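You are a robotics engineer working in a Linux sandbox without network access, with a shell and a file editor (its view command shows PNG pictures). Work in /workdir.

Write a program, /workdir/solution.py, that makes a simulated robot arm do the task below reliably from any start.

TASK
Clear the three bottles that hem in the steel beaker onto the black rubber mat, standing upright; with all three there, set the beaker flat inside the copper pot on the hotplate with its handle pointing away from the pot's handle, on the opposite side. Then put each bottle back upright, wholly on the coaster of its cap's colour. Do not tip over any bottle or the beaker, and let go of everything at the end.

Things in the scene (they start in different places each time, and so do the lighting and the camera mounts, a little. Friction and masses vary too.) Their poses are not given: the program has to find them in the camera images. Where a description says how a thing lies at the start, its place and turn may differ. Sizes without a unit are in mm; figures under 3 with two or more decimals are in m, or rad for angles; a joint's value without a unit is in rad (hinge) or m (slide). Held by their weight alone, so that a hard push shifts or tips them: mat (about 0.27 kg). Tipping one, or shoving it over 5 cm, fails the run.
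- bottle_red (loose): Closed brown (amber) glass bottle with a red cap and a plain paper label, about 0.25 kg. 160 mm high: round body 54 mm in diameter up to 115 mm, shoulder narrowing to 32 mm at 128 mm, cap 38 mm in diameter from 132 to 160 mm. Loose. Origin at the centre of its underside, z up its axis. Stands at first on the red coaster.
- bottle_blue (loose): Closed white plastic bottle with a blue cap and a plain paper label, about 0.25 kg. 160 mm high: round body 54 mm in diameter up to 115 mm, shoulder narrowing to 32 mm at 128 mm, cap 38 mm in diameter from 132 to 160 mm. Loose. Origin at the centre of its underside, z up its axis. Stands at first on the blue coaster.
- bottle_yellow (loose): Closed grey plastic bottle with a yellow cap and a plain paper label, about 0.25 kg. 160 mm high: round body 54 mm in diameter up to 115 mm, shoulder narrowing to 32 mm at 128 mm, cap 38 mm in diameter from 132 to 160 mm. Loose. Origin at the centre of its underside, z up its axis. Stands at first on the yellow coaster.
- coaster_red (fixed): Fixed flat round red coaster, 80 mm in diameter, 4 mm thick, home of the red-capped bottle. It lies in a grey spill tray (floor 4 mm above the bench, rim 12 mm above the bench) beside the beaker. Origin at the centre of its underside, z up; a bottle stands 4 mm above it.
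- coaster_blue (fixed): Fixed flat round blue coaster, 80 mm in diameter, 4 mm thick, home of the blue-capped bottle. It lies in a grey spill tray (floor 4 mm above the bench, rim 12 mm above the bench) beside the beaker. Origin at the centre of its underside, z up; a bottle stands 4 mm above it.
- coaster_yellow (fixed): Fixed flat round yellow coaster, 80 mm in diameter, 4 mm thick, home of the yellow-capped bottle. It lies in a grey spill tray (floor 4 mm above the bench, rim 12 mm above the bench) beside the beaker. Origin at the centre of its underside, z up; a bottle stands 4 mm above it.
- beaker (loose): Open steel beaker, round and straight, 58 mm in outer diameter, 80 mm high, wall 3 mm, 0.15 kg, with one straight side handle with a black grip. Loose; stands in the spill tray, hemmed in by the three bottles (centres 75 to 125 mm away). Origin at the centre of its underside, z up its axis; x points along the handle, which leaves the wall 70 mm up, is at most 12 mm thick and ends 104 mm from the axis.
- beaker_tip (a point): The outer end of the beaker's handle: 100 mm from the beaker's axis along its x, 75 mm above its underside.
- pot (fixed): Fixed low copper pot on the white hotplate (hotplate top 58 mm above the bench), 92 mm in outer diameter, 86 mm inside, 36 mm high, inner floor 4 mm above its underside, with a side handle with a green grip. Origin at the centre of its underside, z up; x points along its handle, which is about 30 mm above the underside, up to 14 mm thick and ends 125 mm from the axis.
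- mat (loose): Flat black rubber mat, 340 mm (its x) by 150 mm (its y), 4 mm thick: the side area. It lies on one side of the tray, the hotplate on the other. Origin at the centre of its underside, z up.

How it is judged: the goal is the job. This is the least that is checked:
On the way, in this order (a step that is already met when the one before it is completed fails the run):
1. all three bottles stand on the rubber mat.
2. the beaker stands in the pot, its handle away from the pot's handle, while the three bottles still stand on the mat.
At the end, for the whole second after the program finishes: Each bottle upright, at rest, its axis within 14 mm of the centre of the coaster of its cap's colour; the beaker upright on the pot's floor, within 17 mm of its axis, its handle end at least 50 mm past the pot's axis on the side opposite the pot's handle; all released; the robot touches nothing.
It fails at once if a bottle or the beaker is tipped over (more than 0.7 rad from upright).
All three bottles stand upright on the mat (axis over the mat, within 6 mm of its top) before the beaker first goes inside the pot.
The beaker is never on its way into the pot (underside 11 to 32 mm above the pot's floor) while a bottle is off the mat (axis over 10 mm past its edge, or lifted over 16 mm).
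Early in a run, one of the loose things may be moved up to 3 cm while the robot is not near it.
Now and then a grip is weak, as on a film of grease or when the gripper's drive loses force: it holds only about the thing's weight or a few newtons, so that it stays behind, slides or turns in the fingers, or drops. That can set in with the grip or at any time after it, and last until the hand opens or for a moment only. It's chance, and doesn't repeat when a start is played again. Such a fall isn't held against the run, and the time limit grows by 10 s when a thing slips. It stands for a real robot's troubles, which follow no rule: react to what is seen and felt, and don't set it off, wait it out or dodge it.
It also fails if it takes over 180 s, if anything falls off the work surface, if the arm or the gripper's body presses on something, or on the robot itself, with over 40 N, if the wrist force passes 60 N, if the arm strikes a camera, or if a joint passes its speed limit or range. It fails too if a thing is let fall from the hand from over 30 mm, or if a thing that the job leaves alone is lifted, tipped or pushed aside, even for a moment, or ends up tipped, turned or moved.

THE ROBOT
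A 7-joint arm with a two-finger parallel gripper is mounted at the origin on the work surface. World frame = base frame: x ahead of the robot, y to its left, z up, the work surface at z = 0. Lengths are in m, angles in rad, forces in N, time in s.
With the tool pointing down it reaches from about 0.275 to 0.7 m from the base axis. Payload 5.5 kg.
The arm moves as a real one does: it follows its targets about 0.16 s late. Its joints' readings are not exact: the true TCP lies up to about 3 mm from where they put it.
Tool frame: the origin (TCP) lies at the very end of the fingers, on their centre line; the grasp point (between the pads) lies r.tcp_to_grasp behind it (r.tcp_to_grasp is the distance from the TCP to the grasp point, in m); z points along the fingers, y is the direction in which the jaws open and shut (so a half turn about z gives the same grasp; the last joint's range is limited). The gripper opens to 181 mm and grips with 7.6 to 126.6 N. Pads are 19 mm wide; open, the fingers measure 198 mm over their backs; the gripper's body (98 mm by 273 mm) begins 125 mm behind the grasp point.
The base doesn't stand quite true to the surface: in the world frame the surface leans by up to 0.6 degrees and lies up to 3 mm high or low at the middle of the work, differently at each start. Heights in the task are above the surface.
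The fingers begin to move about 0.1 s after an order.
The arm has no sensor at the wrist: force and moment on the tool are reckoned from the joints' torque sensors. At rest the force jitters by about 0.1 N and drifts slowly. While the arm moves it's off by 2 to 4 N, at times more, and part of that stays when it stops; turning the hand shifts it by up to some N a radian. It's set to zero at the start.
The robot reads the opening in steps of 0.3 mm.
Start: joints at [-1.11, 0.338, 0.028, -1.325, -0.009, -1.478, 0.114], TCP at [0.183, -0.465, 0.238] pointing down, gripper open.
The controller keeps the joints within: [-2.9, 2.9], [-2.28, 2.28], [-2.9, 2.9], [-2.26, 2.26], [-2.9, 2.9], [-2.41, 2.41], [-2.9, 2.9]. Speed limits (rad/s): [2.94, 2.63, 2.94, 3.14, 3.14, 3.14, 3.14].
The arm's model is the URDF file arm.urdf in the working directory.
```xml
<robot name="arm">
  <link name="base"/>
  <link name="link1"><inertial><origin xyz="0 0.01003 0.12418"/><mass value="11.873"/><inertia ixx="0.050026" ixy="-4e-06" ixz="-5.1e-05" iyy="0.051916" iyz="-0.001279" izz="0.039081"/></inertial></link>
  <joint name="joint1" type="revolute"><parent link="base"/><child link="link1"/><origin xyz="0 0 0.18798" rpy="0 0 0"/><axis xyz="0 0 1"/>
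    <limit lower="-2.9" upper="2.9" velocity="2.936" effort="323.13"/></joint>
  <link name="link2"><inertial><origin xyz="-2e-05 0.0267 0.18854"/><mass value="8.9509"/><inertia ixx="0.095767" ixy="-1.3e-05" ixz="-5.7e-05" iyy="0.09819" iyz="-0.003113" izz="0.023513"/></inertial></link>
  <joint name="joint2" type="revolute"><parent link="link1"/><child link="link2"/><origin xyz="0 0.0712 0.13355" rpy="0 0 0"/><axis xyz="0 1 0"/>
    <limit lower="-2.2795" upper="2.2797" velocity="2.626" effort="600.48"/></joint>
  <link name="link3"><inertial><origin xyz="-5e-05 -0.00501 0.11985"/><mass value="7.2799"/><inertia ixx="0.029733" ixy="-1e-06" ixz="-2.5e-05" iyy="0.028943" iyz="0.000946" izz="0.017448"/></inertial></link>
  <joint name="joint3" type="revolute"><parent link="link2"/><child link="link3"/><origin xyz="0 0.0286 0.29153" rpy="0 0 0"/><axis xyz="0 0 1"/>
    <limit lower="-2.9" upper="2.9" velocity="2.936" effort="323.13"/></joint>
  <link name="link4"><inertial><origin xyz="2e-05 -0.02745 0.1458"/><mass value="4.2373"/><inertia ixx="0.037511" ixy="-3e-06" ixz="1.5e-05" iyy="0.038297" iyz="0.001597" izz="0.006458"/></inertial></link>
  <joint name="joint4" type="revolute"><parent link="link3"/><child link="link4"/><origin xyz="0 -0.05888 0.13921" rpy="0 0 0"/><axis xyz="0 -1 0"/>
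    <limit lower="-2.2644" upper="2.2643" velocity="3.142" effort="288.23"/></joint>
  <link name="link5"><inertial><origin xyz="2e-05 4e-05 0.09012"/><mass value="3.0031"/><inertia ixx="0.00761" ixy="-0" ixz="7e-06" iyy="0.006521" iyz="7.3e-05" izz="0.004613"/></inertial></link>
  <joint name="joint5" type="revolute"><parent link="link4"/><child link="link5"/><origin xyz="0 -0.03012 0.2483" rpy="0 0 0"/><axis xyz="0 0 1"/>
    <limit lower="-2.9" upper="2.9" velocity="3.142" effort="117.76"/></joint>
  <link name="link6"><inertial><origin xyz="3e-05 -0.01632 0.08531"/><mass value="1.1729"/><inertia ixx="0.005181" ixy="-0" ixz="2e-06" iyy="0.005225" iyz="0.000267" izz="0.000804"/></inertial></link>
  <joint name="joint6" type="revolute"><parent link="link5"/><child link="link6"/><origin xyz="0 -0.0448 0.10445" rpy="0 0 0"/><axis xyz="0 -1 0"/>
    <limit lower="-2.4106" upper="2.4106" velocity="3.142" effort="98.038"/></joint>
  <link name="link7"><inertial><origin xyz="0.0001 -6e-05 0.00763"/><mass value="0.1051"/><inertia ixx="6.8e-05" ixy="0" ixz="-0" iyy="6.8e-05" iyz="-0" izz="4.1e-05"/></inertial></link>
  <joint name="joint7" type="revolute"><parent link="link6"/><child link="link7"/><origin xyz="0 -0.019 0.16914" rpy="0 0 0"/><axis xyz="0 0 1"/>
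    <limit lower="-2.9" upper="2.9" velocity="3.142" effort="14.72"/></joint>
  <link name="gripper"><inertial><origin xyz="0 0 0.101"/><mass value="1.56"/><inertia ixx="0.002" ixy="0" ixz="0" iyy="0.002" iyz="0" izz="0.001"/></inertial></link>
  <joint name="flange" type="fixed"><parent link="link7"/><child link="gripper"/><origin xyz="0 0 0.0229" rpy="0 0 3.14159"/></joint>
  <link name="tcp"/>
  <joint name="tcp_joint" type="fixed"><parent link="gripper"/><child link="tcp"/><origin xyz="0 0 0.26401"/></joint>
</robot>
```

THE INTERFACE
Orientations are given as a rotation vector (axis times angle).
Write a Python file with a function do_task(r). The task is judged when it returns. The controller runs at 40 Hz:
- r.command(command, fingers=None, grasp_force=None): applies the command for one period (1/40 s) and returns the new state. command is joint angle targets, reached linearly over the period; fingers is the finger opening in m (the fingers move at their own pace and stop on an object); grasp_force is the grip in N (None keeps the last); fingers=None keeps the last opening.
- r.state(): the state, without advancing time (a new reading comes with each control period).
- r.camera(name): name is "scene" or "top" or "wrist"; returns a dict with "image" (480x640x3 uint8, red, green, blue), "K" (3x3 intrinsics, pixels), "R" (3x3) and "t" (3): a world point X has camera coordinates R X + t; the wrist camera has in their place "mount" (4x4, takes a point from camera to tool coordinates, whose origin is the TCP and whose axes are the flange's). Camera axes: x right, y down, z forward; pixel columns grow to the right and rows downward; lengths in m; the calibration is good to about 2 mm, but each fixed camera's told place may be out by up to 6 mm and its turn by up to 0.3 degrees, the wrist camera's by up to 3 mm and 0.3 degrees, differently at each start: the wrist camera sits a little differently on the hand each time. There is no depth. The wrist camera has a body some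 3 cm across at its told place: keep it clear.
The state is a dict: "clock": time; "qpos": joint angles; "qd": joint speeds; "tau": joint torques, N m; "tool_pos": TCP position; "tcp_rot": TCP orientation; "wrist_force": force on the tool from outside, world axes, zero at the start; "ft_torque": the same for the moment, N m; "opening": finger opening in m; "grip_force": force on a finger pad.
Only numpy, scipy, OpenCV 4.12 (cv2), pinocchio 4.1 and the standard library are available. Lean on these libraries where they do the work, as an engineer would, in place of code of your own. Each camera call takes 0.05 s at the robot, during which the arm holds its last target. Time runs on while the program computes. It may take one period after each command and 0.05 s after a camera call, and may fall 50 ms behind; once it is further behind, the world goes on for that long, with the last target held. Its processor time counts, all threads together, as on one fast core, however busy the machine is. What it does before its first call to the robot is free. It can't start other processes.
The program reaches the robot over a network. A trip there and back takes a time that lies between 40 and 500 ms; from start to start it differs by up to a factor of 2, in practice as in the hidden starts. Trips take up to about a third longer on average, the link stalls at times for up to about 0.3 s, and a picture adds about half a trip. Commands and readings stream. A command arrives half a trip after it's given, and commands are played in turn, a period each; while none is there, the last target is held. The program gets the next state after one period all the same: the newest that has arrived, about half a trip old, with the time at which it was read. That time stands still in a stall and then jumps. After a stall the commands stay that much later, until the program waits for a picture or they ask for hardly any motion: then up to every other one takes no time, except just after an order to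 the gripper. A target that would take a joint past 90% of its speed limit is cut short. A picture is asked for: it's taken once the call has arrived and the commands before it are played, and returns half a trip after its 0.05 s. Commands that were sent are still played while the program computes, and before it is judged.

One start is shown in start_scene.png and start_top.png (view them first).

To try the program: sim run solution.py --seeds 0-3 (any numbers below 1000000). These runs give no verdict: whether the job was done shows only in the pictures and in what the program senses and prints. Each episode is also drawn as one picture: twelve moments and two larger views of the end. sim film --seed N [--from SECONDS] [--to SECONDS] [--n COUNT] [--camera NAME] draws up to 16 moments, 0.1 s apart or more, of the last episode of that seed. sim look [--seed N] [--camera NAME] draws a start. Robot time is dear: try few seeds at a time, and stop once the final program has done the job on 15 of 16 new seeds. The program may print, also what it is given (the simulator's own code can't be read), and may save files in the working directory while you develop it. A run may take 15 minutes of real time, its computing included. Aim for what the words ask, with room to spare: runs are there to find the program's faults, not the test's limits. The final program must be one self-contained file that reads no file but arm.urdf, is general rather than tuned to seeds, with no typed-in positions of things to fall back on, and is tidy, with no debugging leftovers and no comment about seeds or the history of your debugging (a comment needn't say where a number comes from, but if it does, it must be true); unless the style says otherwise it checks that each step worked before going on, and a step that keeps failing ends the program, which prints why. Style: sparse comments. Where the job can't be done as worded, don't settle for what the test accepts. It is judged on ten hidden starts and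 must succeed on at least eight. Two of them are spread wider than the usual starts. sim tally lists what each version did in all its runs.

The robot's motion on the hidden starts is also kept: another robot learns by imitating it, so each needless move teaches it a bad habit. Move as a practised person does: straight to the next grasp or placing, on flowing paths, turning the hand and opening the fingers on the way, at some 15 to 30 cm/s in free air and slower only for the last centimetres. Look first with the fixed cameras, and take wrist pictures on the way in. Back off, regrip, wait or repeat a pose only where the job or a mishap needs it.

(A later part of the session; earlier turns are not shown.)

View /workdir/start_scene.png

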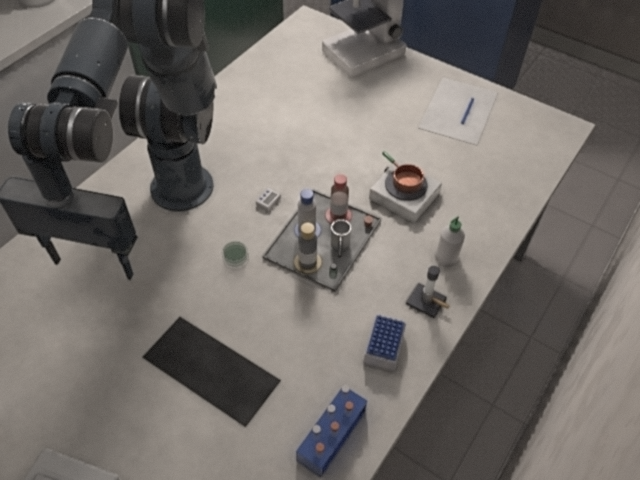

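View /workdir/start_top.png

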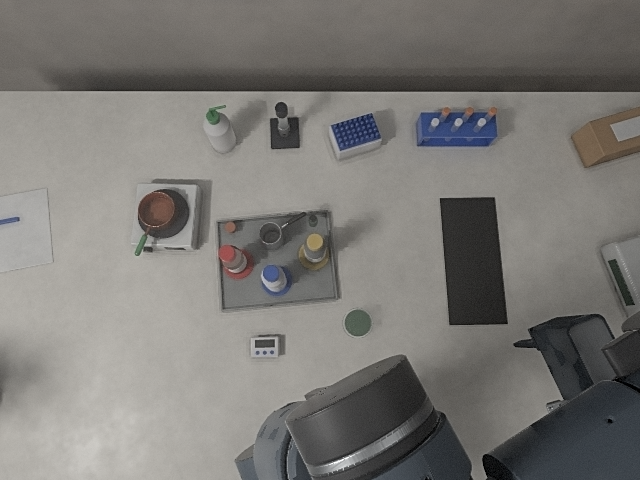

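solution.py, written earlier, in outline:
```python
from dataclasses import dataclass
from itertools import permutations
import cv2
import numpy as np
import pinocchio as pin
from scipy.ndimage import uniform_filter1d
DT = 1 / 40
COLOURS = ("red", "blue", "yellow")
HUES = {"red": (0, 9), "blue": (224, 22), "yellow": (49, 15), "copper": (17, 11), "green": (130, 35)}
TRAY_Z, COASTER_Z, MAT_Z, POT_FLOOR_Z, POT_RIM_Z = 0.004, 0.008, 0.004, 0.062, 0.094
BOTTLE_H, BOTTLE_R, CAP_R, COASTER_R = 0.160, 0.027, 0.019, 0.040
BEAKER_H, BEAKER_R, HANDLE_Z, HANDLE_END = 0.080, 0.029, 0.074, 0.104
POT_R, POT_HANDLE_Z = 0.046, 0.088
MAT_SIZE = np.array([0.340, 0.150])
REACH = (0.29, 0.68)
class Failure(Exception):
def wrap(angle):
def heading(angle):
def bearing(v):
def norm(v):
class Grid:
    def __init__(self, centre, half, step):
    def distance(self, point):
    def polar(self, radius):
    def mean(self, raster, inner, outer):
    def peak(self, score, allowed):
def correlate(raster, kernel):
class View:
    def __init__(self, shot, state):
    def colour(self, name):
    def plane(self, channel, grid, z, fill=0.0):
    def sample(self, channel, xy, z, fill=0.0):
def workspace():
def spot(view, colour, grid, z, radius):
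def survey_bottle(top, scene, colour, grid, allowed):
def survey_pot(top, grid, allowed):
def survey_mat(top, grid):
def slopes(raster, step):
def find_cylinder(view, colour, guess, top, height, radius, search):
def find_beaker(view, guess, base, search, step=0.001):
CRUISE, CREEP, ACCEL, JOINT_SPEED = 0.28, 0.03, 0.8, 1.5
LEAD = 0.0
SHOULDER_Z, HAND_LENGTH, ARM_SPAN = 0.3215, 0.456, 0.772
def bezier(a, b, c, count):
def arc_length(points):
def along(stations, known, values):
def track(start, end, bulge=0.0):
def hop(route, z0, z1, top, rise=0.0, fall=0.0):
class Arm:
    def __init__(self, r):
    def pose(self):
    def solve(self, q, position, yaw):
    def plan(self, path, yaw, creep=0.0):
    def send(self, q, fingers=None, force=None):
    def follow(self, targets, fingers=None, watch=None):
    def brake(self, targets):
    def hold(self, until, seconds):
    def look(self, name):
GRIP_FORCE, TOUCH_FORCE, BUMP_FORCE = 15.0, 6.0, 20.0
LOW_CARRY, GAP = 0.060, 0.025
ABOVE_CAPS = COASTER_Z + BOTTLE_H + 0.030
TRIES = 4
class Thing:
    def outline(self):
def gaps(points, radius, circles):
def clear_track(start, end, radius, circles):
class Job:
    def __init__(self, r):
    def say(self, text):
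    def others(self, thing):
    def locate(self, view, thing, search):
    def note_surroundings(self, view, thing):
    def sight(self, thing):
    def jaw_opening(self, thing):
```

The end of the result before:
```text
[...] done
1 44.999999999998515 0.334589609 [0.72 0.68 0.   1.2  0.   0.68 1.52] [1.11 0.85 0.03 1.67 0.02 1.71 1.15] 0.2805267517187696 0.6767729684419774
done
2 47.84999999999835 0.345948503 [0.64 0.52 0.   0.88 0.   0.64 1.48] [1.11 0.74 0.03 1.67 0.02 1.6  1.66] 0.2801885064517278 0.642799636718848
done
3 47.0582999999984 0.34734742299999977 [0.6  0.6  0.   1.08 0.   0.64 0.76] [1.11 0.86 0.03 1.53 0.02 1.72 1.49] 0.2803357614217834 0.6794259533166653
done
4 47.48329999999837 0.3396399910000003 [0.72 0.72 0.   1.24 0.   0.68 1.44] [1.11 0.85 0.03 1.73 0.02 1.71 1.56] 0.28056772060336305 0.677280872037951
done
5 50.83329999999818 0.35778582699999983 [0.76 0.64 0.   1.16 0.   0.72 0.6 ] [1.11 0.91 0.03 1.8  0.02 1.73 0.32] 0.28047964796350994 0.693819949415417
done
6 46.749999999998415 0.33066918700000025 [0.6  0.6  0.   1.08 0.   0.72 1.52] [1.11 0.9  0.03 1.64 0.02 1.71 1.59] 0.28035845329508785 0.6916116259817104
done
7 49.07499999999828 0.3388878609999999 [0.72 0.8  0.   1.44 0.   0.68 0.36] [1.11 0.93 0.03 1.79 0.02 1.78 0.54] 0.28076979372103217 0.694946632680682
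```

```bash
cd /workdir; cat solution.py devtail.py > dev.py; sim run dev.py --seeds 0-0
```

```text
seed 0: ran (54.69 s, 0.29 s of it while the program computed)
  peaks (forces smoothed over 0.04 s; joint_speed as a share of its limit): {'wrist_N': 33.72, 'joint_speed': 0.4}
  printed:
      4.0 s     yellow [-7.  0.] 0.76 None
      4.0 s     red [-6. -3.] 0.21 None
      4.0 s     beaker [-2. -3.] 0.57 -0.03741109593190248
      4.0 s     coaster red [-5. -1.] 0.36
      4.0 s     coaster yellow [-5. -1.] 0.52
      7.1 s     touched at 0.0014
      7.8 s     yellow [ 0. -1.] 0.81 None
      7.8 s  yellow placed
     10.1 s     red [-6. -2.] 0.78 None
     10.1 s     blue [-5. -2.] 0.81 None
     10.1 s     beaker [1. 0.] 0.67 -0.028608721947566435
     10.1 s     coaster red [0. 0.] 0.57
     10.1 s     coaster blue [-2. -1.] 0.55
     10.1 s     coaster yellow [1. 0.] 0.80
     13.4 s     touched at 0.0020
     14.0 s     red [-1. -1.] 0.83 None
     14.0 s  red placed
     16.6 s     blue [-1.  1.] 0.78 None
     16.6 s     beaker [-1.  1.] 0.65 -0.021649793414899986
     16.6 s     coaster red [0. 0.] 0.83
     16.6 s     coaster blue [0. 0.] 0.53
     20.4 s     touched at 0.0021
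     21.2 s     blue [-1. -1.] 0.82 None
     21.2 s  blue placed
     24.1 s     beaker [0. 0.] 0.56 -0.038143280341501176
     24.1 s     coaster red [-1.  0.] 0.54
     24.1 s     coaster blue [-1. -1.] 0.57
     24.1 s     coaster yellow [-1.  0.] 0.63
     28.9 s     pot [-3. -4.] 0.41
     30.0 s     touched at -0.0030
     30.8 s     beaker [ 1. -1.] 0.46 0.7799785906787855
     30.8 s  beaker placed
     35.0 s     blue [1. 1.] 0.81 None
     35.0 s     red [4. 1.] 0.81 None
     38.8 s     touched at -0.0018
     39.3 s     blue [0. 1.] 0.78 None
     39.3 s  blue placed
     41.9 s     red [-3.  0.] 0.83 None
     41.9 s     yellow [2. 0.] 0.81 None
     45.3 s     touched at 0.0019
     46.1 s     red [7. 1.] 0.78 None
     46.1 s  red placed
     48.5 s     yellow [-3.  0.] 0.79 None
     51.7 s     touched at -0.0013
     52.5 s     yellow [2. 0.] 0.77 None
     52.5 s  yellow placed
    done
    saved 0
seed 0 drawn, picture: /workdir/pics/film_9_0.png
1 run
```

View /workdir/pics/film_9_0.png

```bash
cd /workdir; cat > shots.py <<'E'
import pickle,sys,cv2,numpy as np
log,sh=pickle.load(open(f'data/run{sys.argv[1]}.pkl','rb'))
ims=[]
for n,c,s,k in sh:
    if n==sys.argv[2]:
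        im=c['image'][:,:,::-1].copy();cv2.putText(im,f"{s['clock']:.1f}",(5,470),0,1,(0,255,255),2);ims.append(im)
while len(ims)%4: ims.append(ims[0]*0)
cv2.imwrite('/tmp/m.png',cv2.resize(np.vstack([np.hstack(ims[i:i+4]) for i in range(0,len(ims),4)]),None,fx=.78,fy=.78,interpolation=cv2.INTER_AREA))
E
python3 shots.py 0 wrist; python3 -c "import matplotlib"
```

View /tmp/m.png

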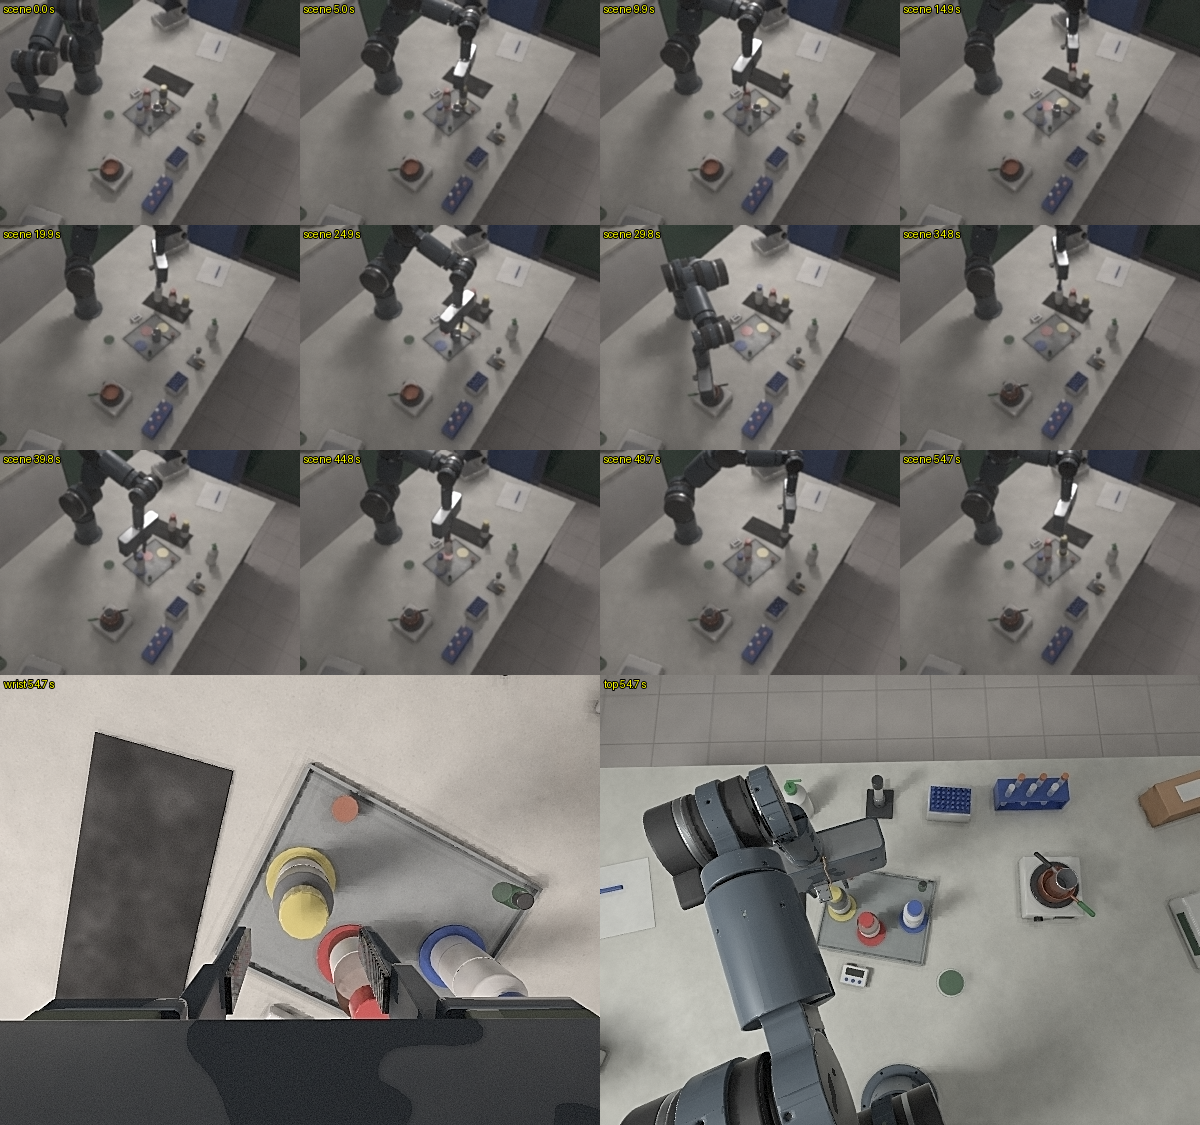

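```text
Traceback (most recent call last):
  File "<string>", line 1, in <module>
    import matplotlib
ModuleNotFoundError: No module named 'matplotlib'
```

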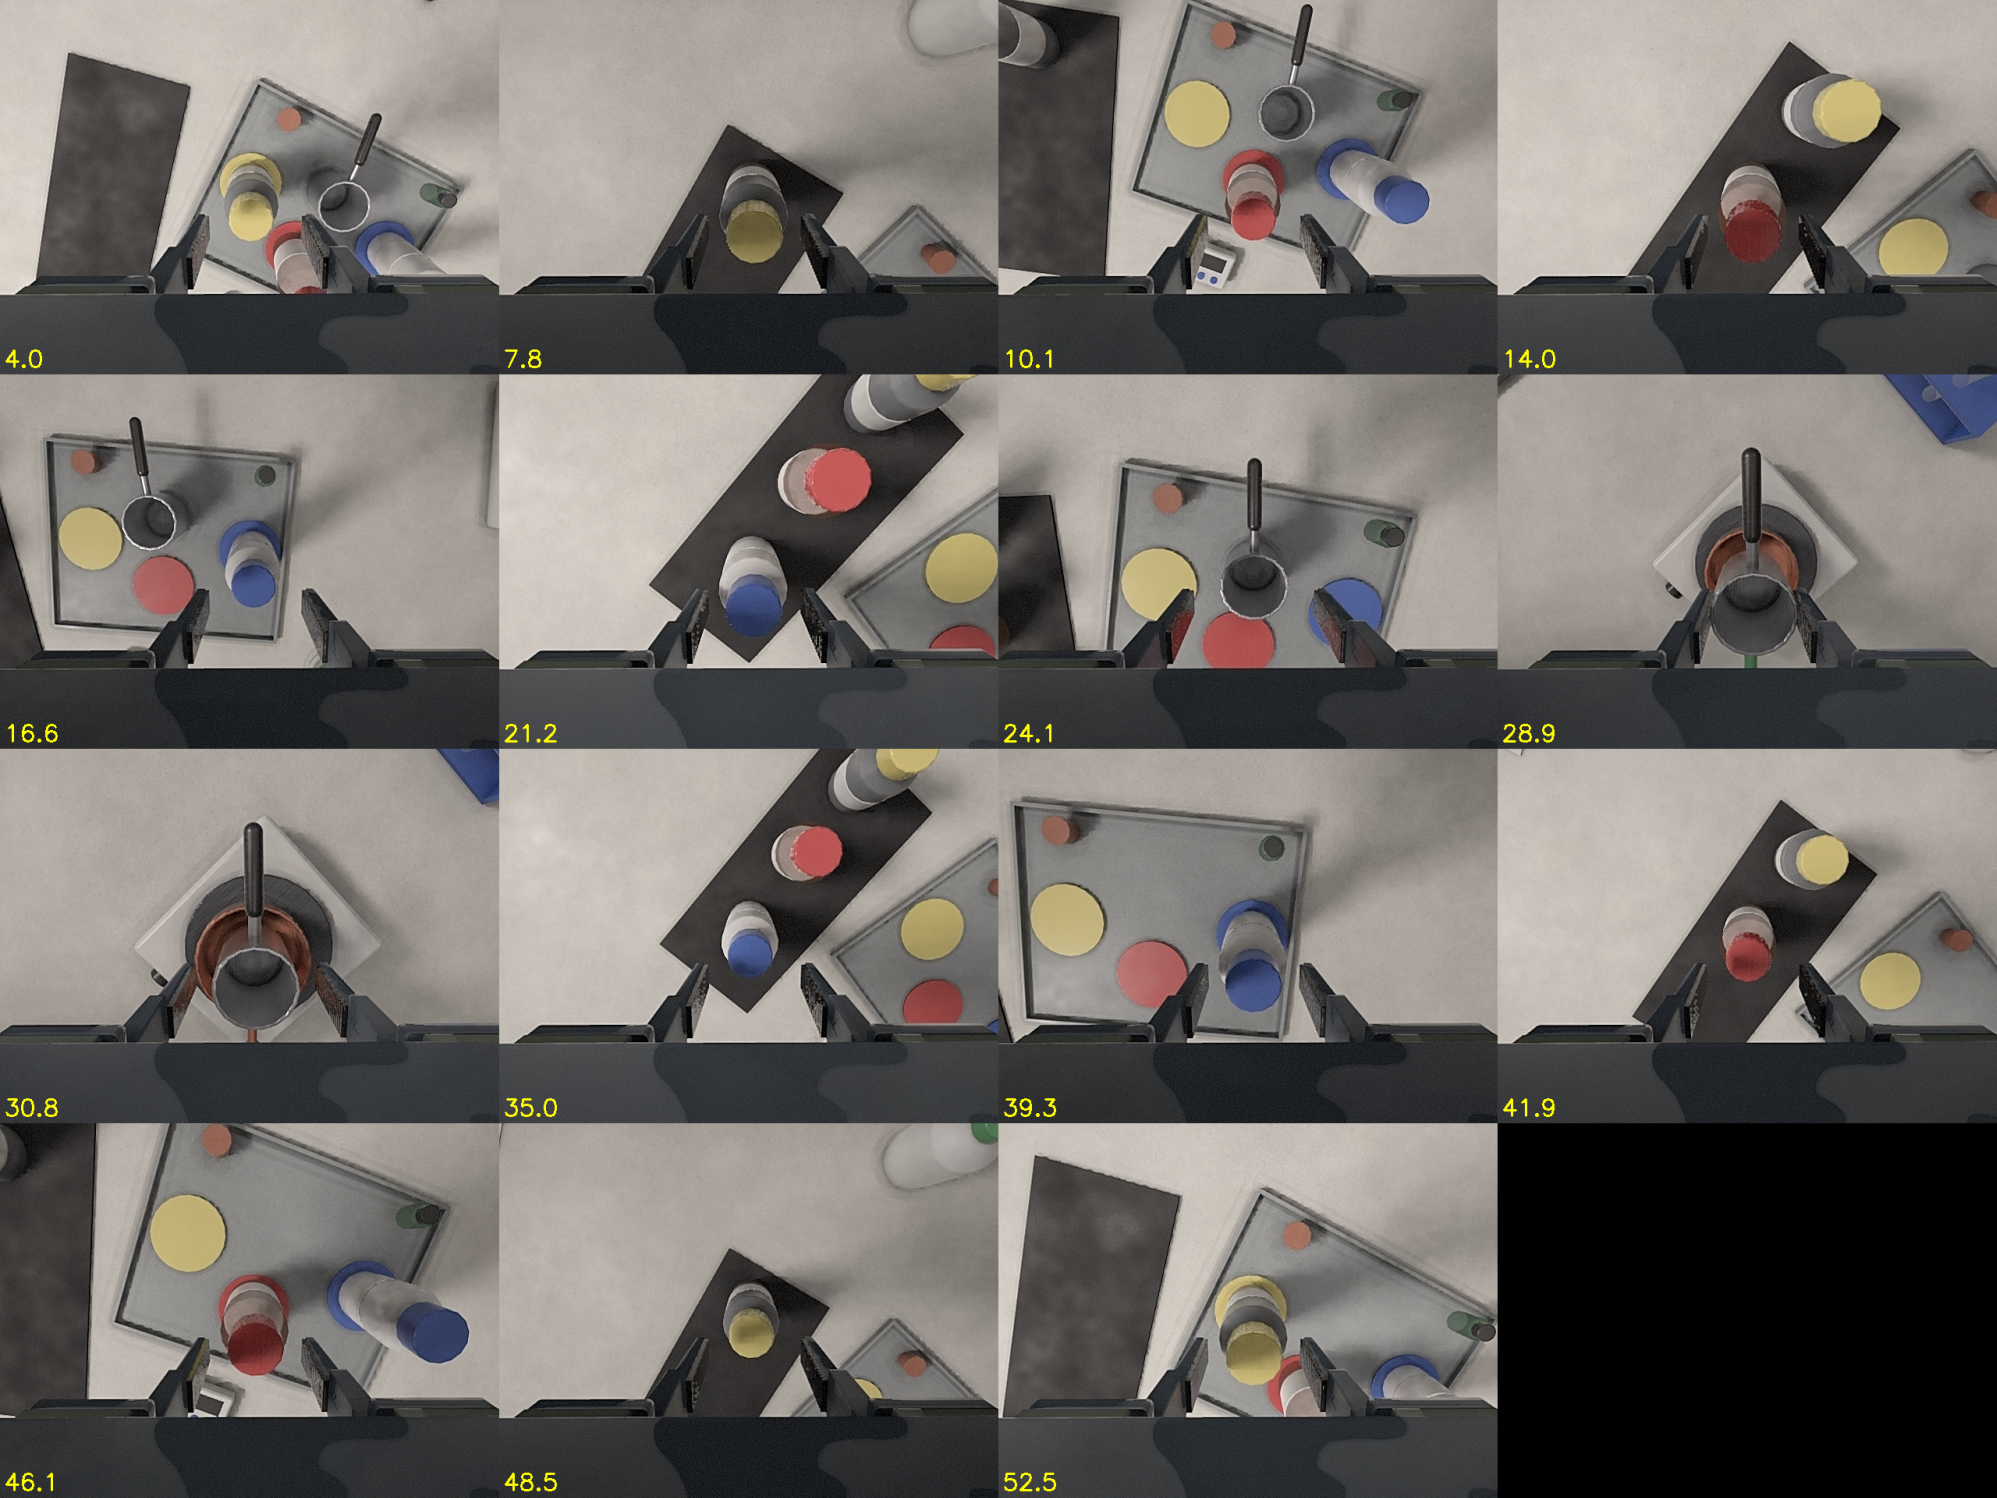

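```bash
cd /workdir; cat > an.py <<'E'
import pickle,sys,numpy as np,pinocchio as pin
import solution as S
np.set_printoptions(precision=1,suppress=True,linewidth=200)
log,sh=pickle.load(open(f'data/run{sys.argv[1]}.pkl','rb'))
m=pin.buildModelFromUrdf('arm.urdf');d=m.createData()
def fk(q): pin.framesForwardKinematics(m,d,q);return d.oMf[m.getFrameId('tcp')].translation.copy()
for a,b in zip(sys.argv[2::2],sys.argv[3::2]):
  print('--')
  for q,f,s in log:
    if float(a)<s['clock']<float(b): print(f"{s['clock']:.3f}",fk(q)*1e3,s['tool_pos']*1e3,s['wrist_force'],f"{s['opening']*1e3:.1f} {s['grip_force']:.1f}",f if f is not None else '')
E
python3 an.py 0 3.2 7.9 44.6 46.4
python3 - <<'E'
import pickle,numpy as np,solution as S
log,sh=pickle.load(open('data/run0.pkl','rb'))
w=[S.View(c,s) for n,c,s,k in sh if n=='wrist']
def tri(obs):
    A=[]
    for i,u,v in obs:
        u=(u-499.2*(i%4))/.78;v=(v-374.4*(i//4))/.78;P=w[i].projection;A+=[u*P[2]-P[0],v*P[2]-P[1]]
    A=np.array(A);return np.linalg.lstsq(A[:,:3],-A[:,3],rcond=None)[0]
print('vial',tri([(0,449,200),(2,1403,100),(4,265,476),(6,1394,536),(10,1272,847),(12,430,1214),(14,1484,1332)]))
print('cork',tri([(0,289,119),(2,1222,34),(4,82,461),(6,1167,498),(10,1055,829),(12,216,1140),(14,1297,1235)]))
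print('coaster',tri([(2,1197,114),(4,90,538),(10,1067,919),(12,188,1233),(9,932,928),(11,1890,980)]))
print('tip',tri([(0,377,116),(2,1307,8),(4,135,421),(6,1254,463)]))
E
```

```text
--
3.225 [522.9 140.8 224. ] [494.   93.9 239. ] [-6.2 -3.6  1.8] 68.1 0.0 
3.250 [524.2 143.2 221.1] [497.4 100.  238.6] [-5.7 -3.3  1.2] 68.1 0.0 
3.275 [525.3 145.1 218.1] [500.7 105.8 238. ] [-6.6 -1.8  1.8] 68.1 0.0 
3.300 [526.2 146.7 215. ] [504.  111.3 237.1] [-6.8 -2.2 -0.7] 68.1 0.0 
3.325 [526.8 147.9 212. ] [507.  116.6 236. ] [-6.3 -2.4 -0. ] 68.1 0.0 
3.350 [527.3 148.7 209.2] [509.8 121.6 234.5] [-6.5 -2.9  0.3] 68.1 0.0 
3.375 [527.6 149.2 206.8] [512.2 126.2 232.7] [-5.7 -2.8  0.3] 68.1 0.0 
3.392 [527.8 149.6 204.8] [513.4 129.  231.4] [-5.8 -2.2  0.5] 68.1 0.0 
3.425 [527.9 149.8 203.2] [514.9 133.7 228.4] [-7.  -2.5 -0.5] 68.1 0.0 
3.450 [527.9 149.9 202. ] [516.  136.7 225.9] [-8.4 -2.1  0.9] 68.1 0.0 
3.467 [528.  149.9 201.2] [516.8 138.5 224.1] [-8.9 -0.4  1.4] 68.1 0.0 
3.500 [528.  150.  200.7] [518.9 141.7 220.4] [-7.8 -0.2  0.7] 68.1 0.0 
3.525 [528.  150.  200.3] [520.4 143.6 217.5] [-8.  -0.5 -1. ] 68.1 0.0 
3.550 [528.  150.  200.1] [522.  145.4 215.1] [-8.2 -0.4 -1.5] 68.1 0.0 
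3.575 [528. 150. 200.] [523.6 146.8 212.9] [-7.8 -1.  -1.8] 68.1 0.0 
3.592 [528. 150. 200.] [524.6 147.6 211.7] [-6.8 -0.7 -1.9] 68.1 0.0 
3.625 [528. 150. 200.] [526.7 148.9 209.7] [-6.6 -3.2 -2.6] 68.1 0.0 
3.650 [528. 150. 200.] [527.9 149.6 208.5] [-6.1 -2.4 -2.2] 68.1 0.0 
3.675 [528. 150. 200.] [528.7 150.  207.3] [-6.5 -2.2 -1.7] 68.1 0.0 
3.700 [528. 150. 200.] [529.1 150.1 206.2] [-6.3 -2.3 -1.8] 68.1 0.0 
3.725 [528. 150. 200.] [529.2 150.1 205.3] [-6.4 -2.6 -2.2] 68.1 0.0 
3.750 [528. 150. 200.] [529.1 150.  204.4] [-6.7 -2.1 -2.8] 68.1 0.0 
3.767 [528. 150. 200.] [529. 150. 204.] [-6.5 -2.7 -2.2] 68.1 0.0 
3.792 [528. 150. 200.] [528.8 149.9 203.4] [-6.6 -2.9 -2. ] 68.1 0.0 
3.825 [528. 150. 200.] [528.7 149.8 202.9] [-6.3 -3.1 -1.6] 68.1 0.0 
3.992 [528. 150. 200.] [528.7 149.7 201.6] [-6.8 -2.9 -0.7] 68.1 0.0 
4.008 [527.9 150.  200. ] [528.7 149.7 201.5] [-6.7 -2.7 -0.9] 68.1 0.0 
4.042 [527.6 150.  200. ] [528.6 149.7 201.3] [-6.8 -2.4 -0.8] 68.1 0.0 
4.067 [527.1 150.  200. ] [528.5 149.8 201.1] [-6.9 -2.  -0.7] 68.1 0.0 
4.083 [526.5 150.  200. ] [528.5 149.8 201. ] [-6.7 -2.2 -0.9] 68.1 0.0 
4.108 [525.8 150.  199.7] [528.4 149.9 200.8] [-6.6 -2.2 -0.8] 68.1 0.0 
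4.142 [524.8 150.  199.2] [528.3 150.  200.6] [-6.4 -2.3 -0.8] 68.1 0.0 
4.167 [524.  150.  198.2] [528.2 150.  200.5] [-6.4 -2.  -0.8] 68.1 0.0 
4.192 [523.2 150.  196.8] [528.  150.  200.3] [-6.3 -2.  -0.5] 68.1 0.0 
4.217 [522.5 150.  194.8] [527.7 150.  200. ] [-5.5 -1.8 -0.3] 68.1 0.0 
4.242 [522.  150.  192.2] [527.4 150.  199.5] [-5.3 -2.6  0.2] 68.1 0.0 
4.267 [521.6 150.  189.2] [526.9 150.  198.8] [-4.9 -2.7 -0.4] 68.1 0.0 
4.283 [521.4 150.  185.6] [526.5 150.  198.1] [-5.1 -2.4 -0.5] 68.1 0.0 
4.317 [521.2 150.  181.5] [525.5 150.  196.6] [-5.4 -2.1 -1.7] 68.1 0.0 
4.342 [521.2 150.  177. ] [524.8 150.  195.2] [-6.5 -2.5 -2. ] 68.1 0.0 
4.358 [521.1 150.  172.4] [524.3 150.  194.2] [-6.4 -2.9 -2.5] 68.1 0.0 
4.383 [521.1 150.  167.7] [523.7 150.  192.6] [-6.9 -3.1 -2. ] 68.1 0.0 
4.417 [521.1 150.  163.2] [522.9 150.  190.2] [-6.9 -2.2 -2.1] 68.1 0.0 
4.442 [521.1 150.  159. ] [522.5 150.  188.1] [-6.1 -2.9 -1.2] 68.1 0.0 
4.467 [521.  150.  155.2] [522.2 150.1 185.8] [-5.6 -3.1  0.4] 68.1 0.0 
4.483 [521. 150. 152.] [522.  150.1 184.1] [-6.2 -2.3  1.2] 68.1 0.0 
4.517 [521.  150.  149.3] [521.8 150.3 180.2] [-6.4 -3.4  0.4] 68.1 0.0 
4.542 [521.  150.  147.2] [521.8 150.4 177.2] [-6.  -2.9  1.1] 68.1 0.0 
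4.558 [521.  150.  145.5] [521.8 150.4 175.2] [-6.  -2.6 -0.1] 68.1 0.0 
4.592 [521.  150.  144.2] [521.7 150.5 171. ] [-6.5 -3.   0.4] 68.1 0.0 
4.617 [521.  150.  143.3] [521.6 150.5 167.7] [-7.8 -2.5  0.4] 68.1 0.0 
4.642 [521.  150.  142.7] [521.5 150.5 164.5] [-7.5 -3.4 -0.7] 68.1 0.0 
4.667 [521.  150.  142.3] [521.2 150.5 161.2] [-7.5 -2.3 -1.5] 68.1 0.0 
4.692 [521.  150.  142.1] [521.  150.4 158.1] [-6.7 -2.1 -0.6] 68.1 0.0 
4.717 [521. 150. 142.] [520.8 150.4 155.3] [-6.3 -2.3  0.2] 68.1 0.0 
4.742 [521. 150. 142.] [520.6 150.3 152.7] [-6.6 -2.7 -1.1] 68.1 0.0 0.0
4.900 [521. 150. 142.] [520.8 150.1 143.9] [-6.6 -2.7 -1.4] 67.2 0.0 
4.933 [521. 150. 142.] [520.9 150.1 143.4] [-6.4 -2.3 -1.4] 63.2 0.0 
4.958 [521. 150. 142.] [521.  150.2 143.1] [-6.8 -2.5 -1.6] 59.3 0.0 
4.983 [521. 150. 142.] [521.1 150.2 143. ] [-6.8 -2.7 -1.4] 54.4 0.0 
5.008 [521. 150. 142.] [521.2 150.3 142.9] [-7.  -2.6 -1.4] 49.6 0.0 
5.033 [521. 150. 142.] [521.3 150.3 142.8] [-6.9 -2.7 -1.2] 44.4 0.0 
5.050 [521. 150. 142.] [521.3 150.3 142.8] [-6.9 -2.7 -1.1] 40.7 0.0 
5.083 [521. 150. 142.] [521.3 150.3 142.7] [-7.8 -2.5 -1.4] 37.4 15.0 
5.108 [521. 150. 142.] [521.3 150.3 142.7] [-7.3 -2.9 -0.2] 37.4 15.0 
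5.133 [521.  150.  142.2] [521.3 150.3 142.7] [-7.2 -2.8  1.4] 37.4 15.0 
5.150 [521.  150.  142.5] [521.3 150.3 142.7] [-7.1 -2.8  1.8] 37.4 15.0 
5.183 [521. 150. 143.] [521.4 150.3 142.7] [-7.3 -2.8  2. ] 37.4 15.0 
5.208 [521.  150.  143.7] [521.4 150.3 142.7] [-7.3 -2.8  2.3] 37.4 15.0 
5.233 [521.  150.  144.7] [521.4 150.3 142.7] [-7.3 -2.8  2.7] 37.4 15.0 
5.258 [521.  150.  146.2] [521.4 150.3 142.7] [-7.3 -2.8  2.6] 37.4 15.0 
5.283 [521.  150.  148.1] [521.4 150.3 142.7] [-7.3 -2.8  2.6] 37.4 15.0 
5.300 [521.  150.  150.5] [521.4 150.3 142.7] [-7.3 -2.8  2.6] 37.4 15.0 
5.333 [521.  150.  153.3] [521.4 150.3 142.7] [-7.3 -2.8  2.6] 37.4 15.0 
5.358 [521.1 150.1 156.7] [521.4 150.3 142.7] [-7.3 -2.8  2.7] 37.4 15.0 
5.375 [521.1 150.3 160.3] [521.4 150.3 142.7] [-7.3 -2.8  2.6] 37.4 15.0 
5.408 [521.2 150.7 164.1] [521.  150.1 142.7] [-5.3 -1.9  3.6] 37.4 15.0 
5.433 [521.4 151.4 167.8] [520.  149.7 142.8] [-4.7 -2.9  4.9] 37.4 15.0 
5.458 [521.6 152.4 171.3] [518.7 149.2 143.1] [-5.7 -3.3 -6.5] 37.4 15.0 
5.483 [522.  153.9 174.6] [517.5 148.7 143.9] [-6.5 -3.4 -6.6] 37.4 15.0 
5.508 [522.5 155.8 177.6] [516.5 148.3 145.3] [-7.5 -4.  -8.3] 37.4 15.0 
5.533 [523.1 158.1 180.3] [516.1 148.1 147.3] [-7.5 -4.5 -7.6] 37.4 15.0 
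5.558 [523.8 161.  182.8] [516.3 148.1 150. ] [-7.6 -3.9 -7.5] 37.4 15.0 
5.575 [524.7 164.5 185. ] [516.7 148.3 152.1] [-6.5 -3.8 -6.7] 37.4 15.0 
5.608 [525.7 168.4 187.1] [517.9 149.1 156.7] [-7.1 -3.1 -5.5] 37.4 15.0 
5.633 [526.8 173.  188.8] [518.8 150.  160.4] [-6.8 -3.1 -5.6] 37.4 15.0 
5.658 [528.1 178.1 190.3] [519.6 151.1 164. ] [-6.1 -4.5 -4.9] 37.4 15.0 
5.683 [529.6 183.7 191.6] [520.4 152.5 167.5] [-6.5 -5.7 -5.1] 37.4 15.0 
5.708 [531.1 189.7 192.5] [521.1 154.3 170.9] [-4.7 -5.7 -6.2] 37.4 15.0 
5.733 [532.7 196.1 193.2] [521.9 156.5 174.4] [-5.4 -5.5 -4. ] 37.4 15.0 
5.758 [534.3 202.7 193.6] [522.9 159.2 178. ] [-6.5 -3.9 -4.7] 37.4 15.0 
5.775 [536.  209.5 193.9] [523.6 161.3 180.2] [-7.3 -3.9 -4.8] 37.4 15.0 
5.808 [537.7 216.3 194. ] [525.2 166.2 184.5] [-7.4 -3.  -4.7] 37.4 15.0 
5.833 [539.4 223.  194.1] [526.6 170.4 187.3] [-6.5 -3.3 -4.2] 37.4 15.0 
5.858 [541.1 229.8 194.1] [528.  175.2 189.6] [-5.2 -3.9 -3.2] 37.4 15.0 
5.883 [542.8 236.6 194.1] [529.5 180.4 191.5] [-5.3 -5.  -3. ] 37.4 15.0 
5.908 [544.5 243.4 194.1] [531. 186. 193.] [-6.3 -5.5 -2.6] 37.4 15.0 
5.933 [546.2 250.2 194.1] [532.6 191.9 194. ] [-5.9 -5.3 -3.9] 37.4 15.0 
5.958 [547.9 257.  194.1] [534.1 198.1 194.7] [-5.9 -6.  -2.9] 37.4 15.0 
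5.983 [549.6 263.8 194.1] [535.6 204.5 195.1] [-6.6 -2.7 -2.6] 37.4 15.0 
6.008 [551.3 270.6 194.1] [537.1 211.1 195.3] [-6.  -2.4 -5. ] 37.4 15.0 
6.033 [553.  277.4 194.1] [538.6 217.7 195.4] [-6.2 -2.5 -4.5] 37.4 15.0 
6.050 [554.7 284.2 194. ] [539.6 222.1 195.3] [-7.4 -2.6 -4.5] 37.4 15.0 
6.083 [556.4 291.  193.8] [541.7 230.9 195.2] [-6.5 -2.1 -6.4] 37.4 15.0 
6.100 [558.  297.7 193.4] [542.8 235.3 195.2] [-6.5 -2.  -6. ] 37.4 15.0 
6.125 [559.6 304.2 192.8] [544.4 242.  195.1] [-6.1 -4.  -5.8] 37.4 15.0 
6.150 [561.2 310.4 192. ] [546.  248.8 195. ] [-5.3 -2.9 -4. ] 37.4 15.0 
6.183 [562.6 316.2 190.8] [548.2 257.8 195. ] [-5.3 -4.  -4.5] 37.4 15.0 
6.208 [563.9 321.5 189.4] [549.9 264.7 195. ] [-4.8 -5.6 -4.5] 37.4 15.0 
6.233 [565.1 326.3 187.6] [551.6 271.5 194.9] [-6.1 -5.7 -4.9] 37.4 15.0 
6.250 [566.1 330.5 185.6] [552.8 276.  194.9] [-6.5 -3.8 -4.7] 37.4 15.0 
6.275 [567.  334.1 183.4] [554.6 282.8 194.7] [-5.7 -2.9 -4.5] 37.4 15.0 
6.308 [567.7 337.2 180.9] [556.9 291.7 194.2] [-6.5 -2.3 -3. ] 37.4 15.0 
6.333 [568.4 339.8 178.2] [558.6 298.2 193.5] [-5.3 -2.3 -3.3] 37.4 15.0 
6.358 [568.9 341.9 175.3] [560.2 304.4 192.6] [-5.1 -3.4 -2.4] 37.4 15.0 
6.383 [569.3 343.5 172.1] [561.7 310.3 191.3] [-5.1 -3.3 -1.8] 37.4 15.0 
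6.408 [569.6 344.8 168.6] [563.  315.9 189.6] [-5.6 -3.8 -2.4] 37.4 15.0 
6.425 [569.8 345.6 165. ] [563.8 319.3 188.4] [-6.9 -2.8 -1.7] 37.4 15.0 
6.458 [569.9 346.1 161.5] [565.2 325.5 185.4] [-6.3 -2.2 -2.3] 37.4 15.0 
6.483 [570.  346.4 158. ] [566.1 329.5 182.9] [-6.  -2.5 -1.9] 37.4 15.0 
6.508 [570.  346.5 154.9] [566.8 333.  180.2] [-5.2 -1.7 -2.3] 37.4 15.0 
6.525 [570.  346.5 152.1] [566.9 334.8 178.2] [-4.8 -2.6 -3.3] 37.4 15.0 
6.558 [570.  346.5 149.8] [566.3 337.3 174.1] [-7.4 -3.2 -3.5] 37.4 15.0 
6.583 [570.  346.5 148. ] [566.1 338.9 171. ] [-8.6 -3.5 -4.9] 37.4 15.0 
6.608 [570.  346.5 146.6] [566.9 340.7 168.3] [-9.  -4.2 -5.6] 37.4 15.0 
6.625 [570.  346.5 145.4] [567.8 342.1 166.8] [-8.1 -3.2 -2.7] 37.4 15.0 
6.658 [570.  346.5 144.4] [569.7 344.4 163.9] [-5.5 -1.1 -3.4] 37.4 15.0 
6.683 [570.  346.5 143.5] [570.8 345.5 161.7] [-5.2 -0.8 -3.4] 37.4 15.0 
6.708 [570.  346.5 142.8] [571.3 346.1 159.4] [-4.3 -0.6 -4.1] 37.4 15.0 
6.733 [570.  346.5 142. ] [571.4 346.3 157.2] [-5.  -1.9 -4.5] 37.4 15.0 
6.758 [570.  346.5 141.3] [571.1 346.2 155.1] [-7.3 -1.9 -4.6] 37.4 15.0 
6.783 [570.  346.5 140.5] [570.8 346.  153.1] [-7.8 -3.2 -4.3] 37.4 15.0 
6.808 [570.  346.5 139.8] [570.5 345.8 151.4] [-8.2 -2.7 -5.1] 37.4 15.0 
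6.833 [570.  346.5 139. ] [570.4 345.7 149.9] [-7.6 -2.9 -5.5] 37.4 15.0 
6.850 [570.  346.5 138.3] [570.3 345.7 149.1] [-7.4 -2.6 -5.5] 37.4 15.0 
6.883 [570.  346.5 137.5] [570.4 345.8 147.6] [-7.  -1.9 -4.5] 37.4 15.0 
6.908 [570.  346.5 136.8] [570.6 345.9 146.6] [-7.4 -2.  -3.3] 37.4 15.0 
6.925 [570.  346.5 136. ] [570.7 346.  145.9] [-7.2 -1.9 -3.4] 37.4 15.0 
6.950 [570.  346.5 135.3] [570.8 346.1 144.9] [-7.6 -2.6 -3.1] 37.4 15.0 
6.983 [570.  346.5 134.5] [570.9 346.2 143.6] [-7.8 -2.3 -3.5] 37.4 15.0 
7.000 [570.  346.5 133.8] [570.9 346.2 142.9] [-7.8 -2.5 -4. ] 37.4 15.0 
7.033 [570.  346.5 133. ] [570.9 346.2 141.5] [-7.2 -3.5 -4.7] 37.4 15.0 
7.050 [570.  346.5 132.3] [570.8 346.2 140.8] [-7.6 -3.4 -4. ] 37.4 15.0 
7.083 [570.  346.5 131.5] [570.8 346.2 139.4] [-8.8 -2.2 10.9] 37.4 15.0 
7.100 [570.8 346.2 139.4] [570.9 346.3 139.1] [-9.6  0.6 33.2] 37.4 15.0 0.068
7.133 [570.8 346.2 139.4] [571.  346.7 138.4] [-11.9  -0.3  30. ] 37.4 15.0 
7.158 [570.8 346.2 139.4] [571.2 347.  138.1] [-11.3  -1.5  34.1] 37.4 15.0 
7.183 [570.8 346.2 139.4] [571.3 347.2 137.6] [-10.5  -1.2  31.8] 37.4 15.0 
7.208 [570.8 346.2 139.4] [571.3 347.3 137.3] [-9.4 -0.3 30. ] 37.4 15.0 
7.233 [570.8 346.2 139.4] [571.2 347.2 137.1] [-8.8 -0.1 25.1] 37.4 15.0 
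7.250 [570.8 346.2 139.4] [571.2 347.2 137.1] [-9.2 -0.4 23.5] 37.4 15.0 
7.283 [570.8 346.2 139.4] [571.  347.2 136.9] [-6.6 -2.1 -2.5] 39.8 0.0 
7.308 [570.8 346.2 139.4] [571.1 347.2 137.1] [-5.9 -2.3  1.5] 43.5 0.0 
7.333 [570.8 346.2 139.4] [571.1 347.2 136.9] [-6.9 -2.9 -2. ] 47.7 0.0 
7.350 [570.8 346.2 139.4] [571.1 347.2 137. ] [-6.7 -2.5 -0.2] 51.1 0.0 
7.383 [570.8 346.2 139.4] [570.8 347.  137. ] [-6.  -2.9 -1.2] 57.8 0.0 
7.408 [570.8 346.2 139.4] [570.5 346.7 137. ] [-6.2 -2.8 -0.4] 62.0 0.0 
7.433 [570.8 346.2 139.4] [570.  346.4 137. ] [-5.9 -3.8 -1.3] 64.4 0.0 
7.458 [570.8 346.2 139.4] [569.7 346.2 137. ] [-5.9 -3.5 -1.4] 66.0 0.0 
7.475 [570.8 346.2 139.4] [569.5 346.  137. ] [-5.2 -3.6 -1.3] 66.6 0.0 
7.508 [570.8 346.2 139.4] [569.2 345.8 137. ] [-5.2 -2.8 -1.2] 67.2 0.0 
7.533 [570.8 346.2 139.4] [569.1 345.7 137. ] [-4.7 -3.  -1. ] 67.5 0.0 
7.558 [570.8 346.2 139.4] [569.  345.6 137. ] [-5.3 -2.9 -1.4] 67.8 0.0 
7.583 [570.8 346.2 139.4] [569.  345.6 137.1] [-4.9 -2.9 -1.6] 67.8 0.0 
7.608 [570.8 346.2 139.4] [569.1 345.7 137.3] [-4.9 -2.7 -1.4] 67.8 0.0 
7.783 [570.8 346.2 139.4] [570.1 346.4 138.6] [-4.4 -2.  -2.2] 68.1 0.0 0.068
7.808 [570.8 346.2 139.6] [570.1 346.4 138.7] [-4.4 -2.2 -2.1] 68.1 0.0 
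7.833 [570.8 346.2 139.9] [570.1 346.4 138.7] [-4.5 -2.3 -2. ] 68.1 0.0 
7.850 [570.8 346.2 140.4] [570.2 346.4 138.8] [-4.4 -2.3 -2. ] 68.1 0.0 
7.883 [570.8 346.2 141.1] [570.2 346.5 138.8] [-4.4 -2.4 -1.9] 68.1 0.0 
--
44.608 [449.   69.  158.5] [454.1 102.  193. ] [-6.8 -4.   0.3] 37.4 15.0 
44.642 [449.   69.  155.9] [453.6  95.  191.3] [-6.4 -3.3 -1.3] 37.4 15.0 
44.667 [449.   69.  153.7] [453.3  90.3 189.8] [-6.4 -1.2 -1.5] 37.4 15.0 
44.683 [449.   69.  151.9] [453.1  87.4 188.7] [-7.2 -1.7 -1. ] 37.4 15.0 
44.717 [449.   69.  150.5] [452.7  82.4 186. ] [-6.  -2.3 -1.6] 37.4 15.0 
44.733 [449.   69.  149.4] [452.6  80.3 184.5] [-7.1 -3.2 -2.5] 37.4 15.0 
44.767 [449.   69.  148.4] [452.3  76.9 181.1] [-5.9 -2.7 -3.4] 37.4 15.0 
44.792 [449.   69.  147.5] [452.1  74.8 178.5] [-5.8 -3.  -2.1] 37.4 15.0 
44.817 [449.   69.  146.8] [451.9  73.2 176. ] [-5.6 -3.2 -1.8] 37.4 15.0 
44.842 [449.  69. 146.] [451.7  71.8 173.4] [-5.7 -2.7 -2.5] 37.4 15.0 
44.867 [449.   69.  145.3] [451.6  70.8 170.8] [-5.5 -4.  -1.9] 37.4 15.0 
44.892 [449.   69.  144.5] [451.4  70.1 168.2] [-5.  -3.1 -1.8] 37.4 15.0 
44.917 [449.   69.  143.8] [451.3  69.6 165.7] [-5.5 -2.1 -2.8] 37.4 15.0 
44.933 [449.  69. 143.] [451.2  69.4 164. ] [-4.7 -2.4 -2.8] 37.4 15.0 
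44.967 [449.   69.  142.3] [450.9  69.1 160.7] [-3.6 -2.3 -3.9] 37.4 15.0 
44.983 [449.   69.  141.5] [450.8  69.  159.2] [-3.9 -2.7 -3.9] 37.4 15.0 
45.017 [449.   69.  140.8] [450.4  69.1 156.2] [-4.9 -2.7 -2.4] 37.4 15.0 
45.042 [449.  69. 140.] [450.1  69.3 154.3] [-5.2 -2.8 -3.6] 37.4 15.0 
45.067 [449.   69.  139.3] [449.8  69.3 152.5] [-5.2 -3.6 -3.7] 37.4 15.0 
45.083 [449.   69.  138.5] [449.7  69.3 151.4] [-5.5 -3.7 -3.8] 37.4 15.0 
45.117 [449.   69.  137.8] [449.6  69.4 149.5] [-5.5 -4.4 -4. ] 37.4 15.0 
45.133 [449.  69. 137.] [449.6  69.4 148.7] [-5.3 -4.3 -3.6] 37.4 15.0 
45.158 [449.   69.  136.3] [449.5  69.4 147.5] [-5.5 -4.1 -3.6] 37.4 15.0 
45.183 [449.   69.  135.6] [449.5  69.4 146.5] [-5.2 -3.4 -3.1] 37.4 15.0 
45.217 [449.   69.  134.9] [449.5  69.5 145.2] [-5.4 -3.6 -2.9] 37.4 15.0 
45.233 [449.   69.  134.3] [449.5  69.5 144.6] [-5.3 -3.8 -3.2] 37.4 15.0 
45.267 [449.   69.  133.7] [450.1  69.6 143.9] [-2.9 -3.1 30. ] 37.4 15.0 
45.292 [450.1  69.6 143.9] [450.8  69.8 143.4] [-3.1 -1.6 29.1] 37.4 15.0 0.068
45.317 [450.1  69.6 143.9] [451.5  70.  143.1] [-2.3 -1.6 30.6] 37.4 15.0 
45.342 [450.1  69.6 143.9] [452.   70.2 142.7] [-2.6 -1.8 30. ] 37.4 15.0 
45.350 [450.1  69.6 143.9] [452.1  70.2 142.6] [-2.7 -1.9 31. ] 37.4 15.0 
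45.350 [450.1  69.6 143.9] [452.1  70.2 142.6] [-2.7 -1.9 31. ] 37.4 15.0 
45.417 [450.1  69.6 143.9] [452.6  70.4 141. ] [-2.5 -2.6 31.2] 37.4 15.0 
45.433 [450.1  69.6 143.9] [452.6  70.4 140.6] [-2.2 -3.  30.7] 37.4 15.0 
45.467 [450.1  69.6 143.9] [452.6  70.4 139.7] [-2.1 -2.8 30.4] 37.4 15.0 
45.483 [450.1  69.6 143.9] [452.4  70.3 139.3] [-2.4 -1.8 29.3] 37.4 15.0 
45.508 [450.1  69.6 143.9] [452.2  70.3 139.1] [-3.5 -2.4 22.7] 37.4 15.0 
45.533 [450.1  69.6 143.9] [452.2  70.3 139.1] [-4.2 -2.3 20. ] 37.4 15.0 
45.558 [450.1  69.6 143.9] [451.6  70.2 138.9] [-7.2 -3.  -2.8] 38.9 0.0 
45.558 [450.1  69.6 143.9] [451.6  70.2 138.9] [-7.2 -3.  -2.8] 38.9 0.0 
45.558 [450.1  69.6 143.9] [451.6  70.2 138.9] [-7.2 -3.  -2.8] 38.9 0.0 
45.558 [450.1  69.6 143.9] [451.6  70.2 138.9] [-7.2 -3.  -2.8] 38.9 0.0 
45.558 [450.1  69.6 143.9] [451.6  70.2 138.9] [-7.2 -3.  -2.8] 38.9 0.0 
45.692 [450.1  69.6 143.9] [447.2  68.9 138.9] [-6.5 -2.4 -1.1] 62.0 0.0 
45.717 [450.1  69.6 143.9] [446.9  68.8 139. ] [-6.4 -2.1 -0.5] 64.4 0.0 
45.742 [450.1  69.6 143.9] [446.9  68.8 139.3] [-6.3 -2.2 -0.5] 66.0 0.0 
45.767 [450.1  69.6 143.9] [447.1  68.9 139.6] [-6.7 -2.  -0.4] 66.9 0.0 
45.792 [450.1  69.6 143.9] [447.4  69.  139.9] [-6.6 -2.3 -0.4] 67.2 0.0 
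45.817 [450.1  69.6 143.9] [447.8  69.1 140.2] [-6.9 -1.9 -0.6] 67.5 0.0 
46.092 [450.1  69.6 143.9] [449.6  69.5 142.9] [-6.5 -1.6 -0.7] 68.1 0.0 0.068
46.117 [450.1  69.6 144. ] [449.7  69.6 143.1] [-6.7 -1.7 -0.6] 68.1 0.0 
46.133 [450.1  69.6 144.4] [449.7  69.6 143.2] [-6.6 -1.7 -0.9] 68.1 0.0 
46.167 [450.1  69.6 144.8] [449.8  69.6 143.3] [-6.7 -1.9 -0.9] 68.1 0.0 
46.192 [450.1  69.6 145.5] [449.9  69.6 143.4] [-6.9 -2.  -1. ] 68.1 0.0 
46.217 [450.1  69.6 146.6] [449.9  69.6 143.5] [-6.6 -2.  -1. ] 68.1 0.0 
46.242 [450.1  69.6 148.1] [449.9  69.6 143.6] [-6.7 -1.9 -1. ] 68.1 0.0 
46.267 [450.1  69.6 150. ] [449.9  69.6 143.7] [-6.7 -1.8 -1.1] 68.1 0.0 
46.292 [450.2  69.6 152.3] [449.8  69.6 143.9] [-6.6 -2.  -1.5] 68.1 0.0 
46.308 [450.2  69.6 155.2] [449.7  69.6 144.1] [-6.7 -1.9 -1.6] 68.1 0.0 
46.342 [450.2  69.6 158.7] [449.7  69.5 144.6] [-6.5 -1.8 -1.7] 68.1 0.0 
46.367 [450.2  69.6 162.6] [449.6  69.5 145.1] [-6.6 -1.9 -1.8] 68.1 0.0 
46.392 [450.2  69.7 166.8] [449.5  69.5 145.9] [-7.1 -2.6 -1.9] 68.1 0.0 
vial [ 0.57262304 -0.07604951  0.05412442]
cork [0.61090812 0.12965114 0.03445532]
coaster [0.52150547 0.15148992 0.00814827]
tip [0.63740434 0.04798457 0.08198832]
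```

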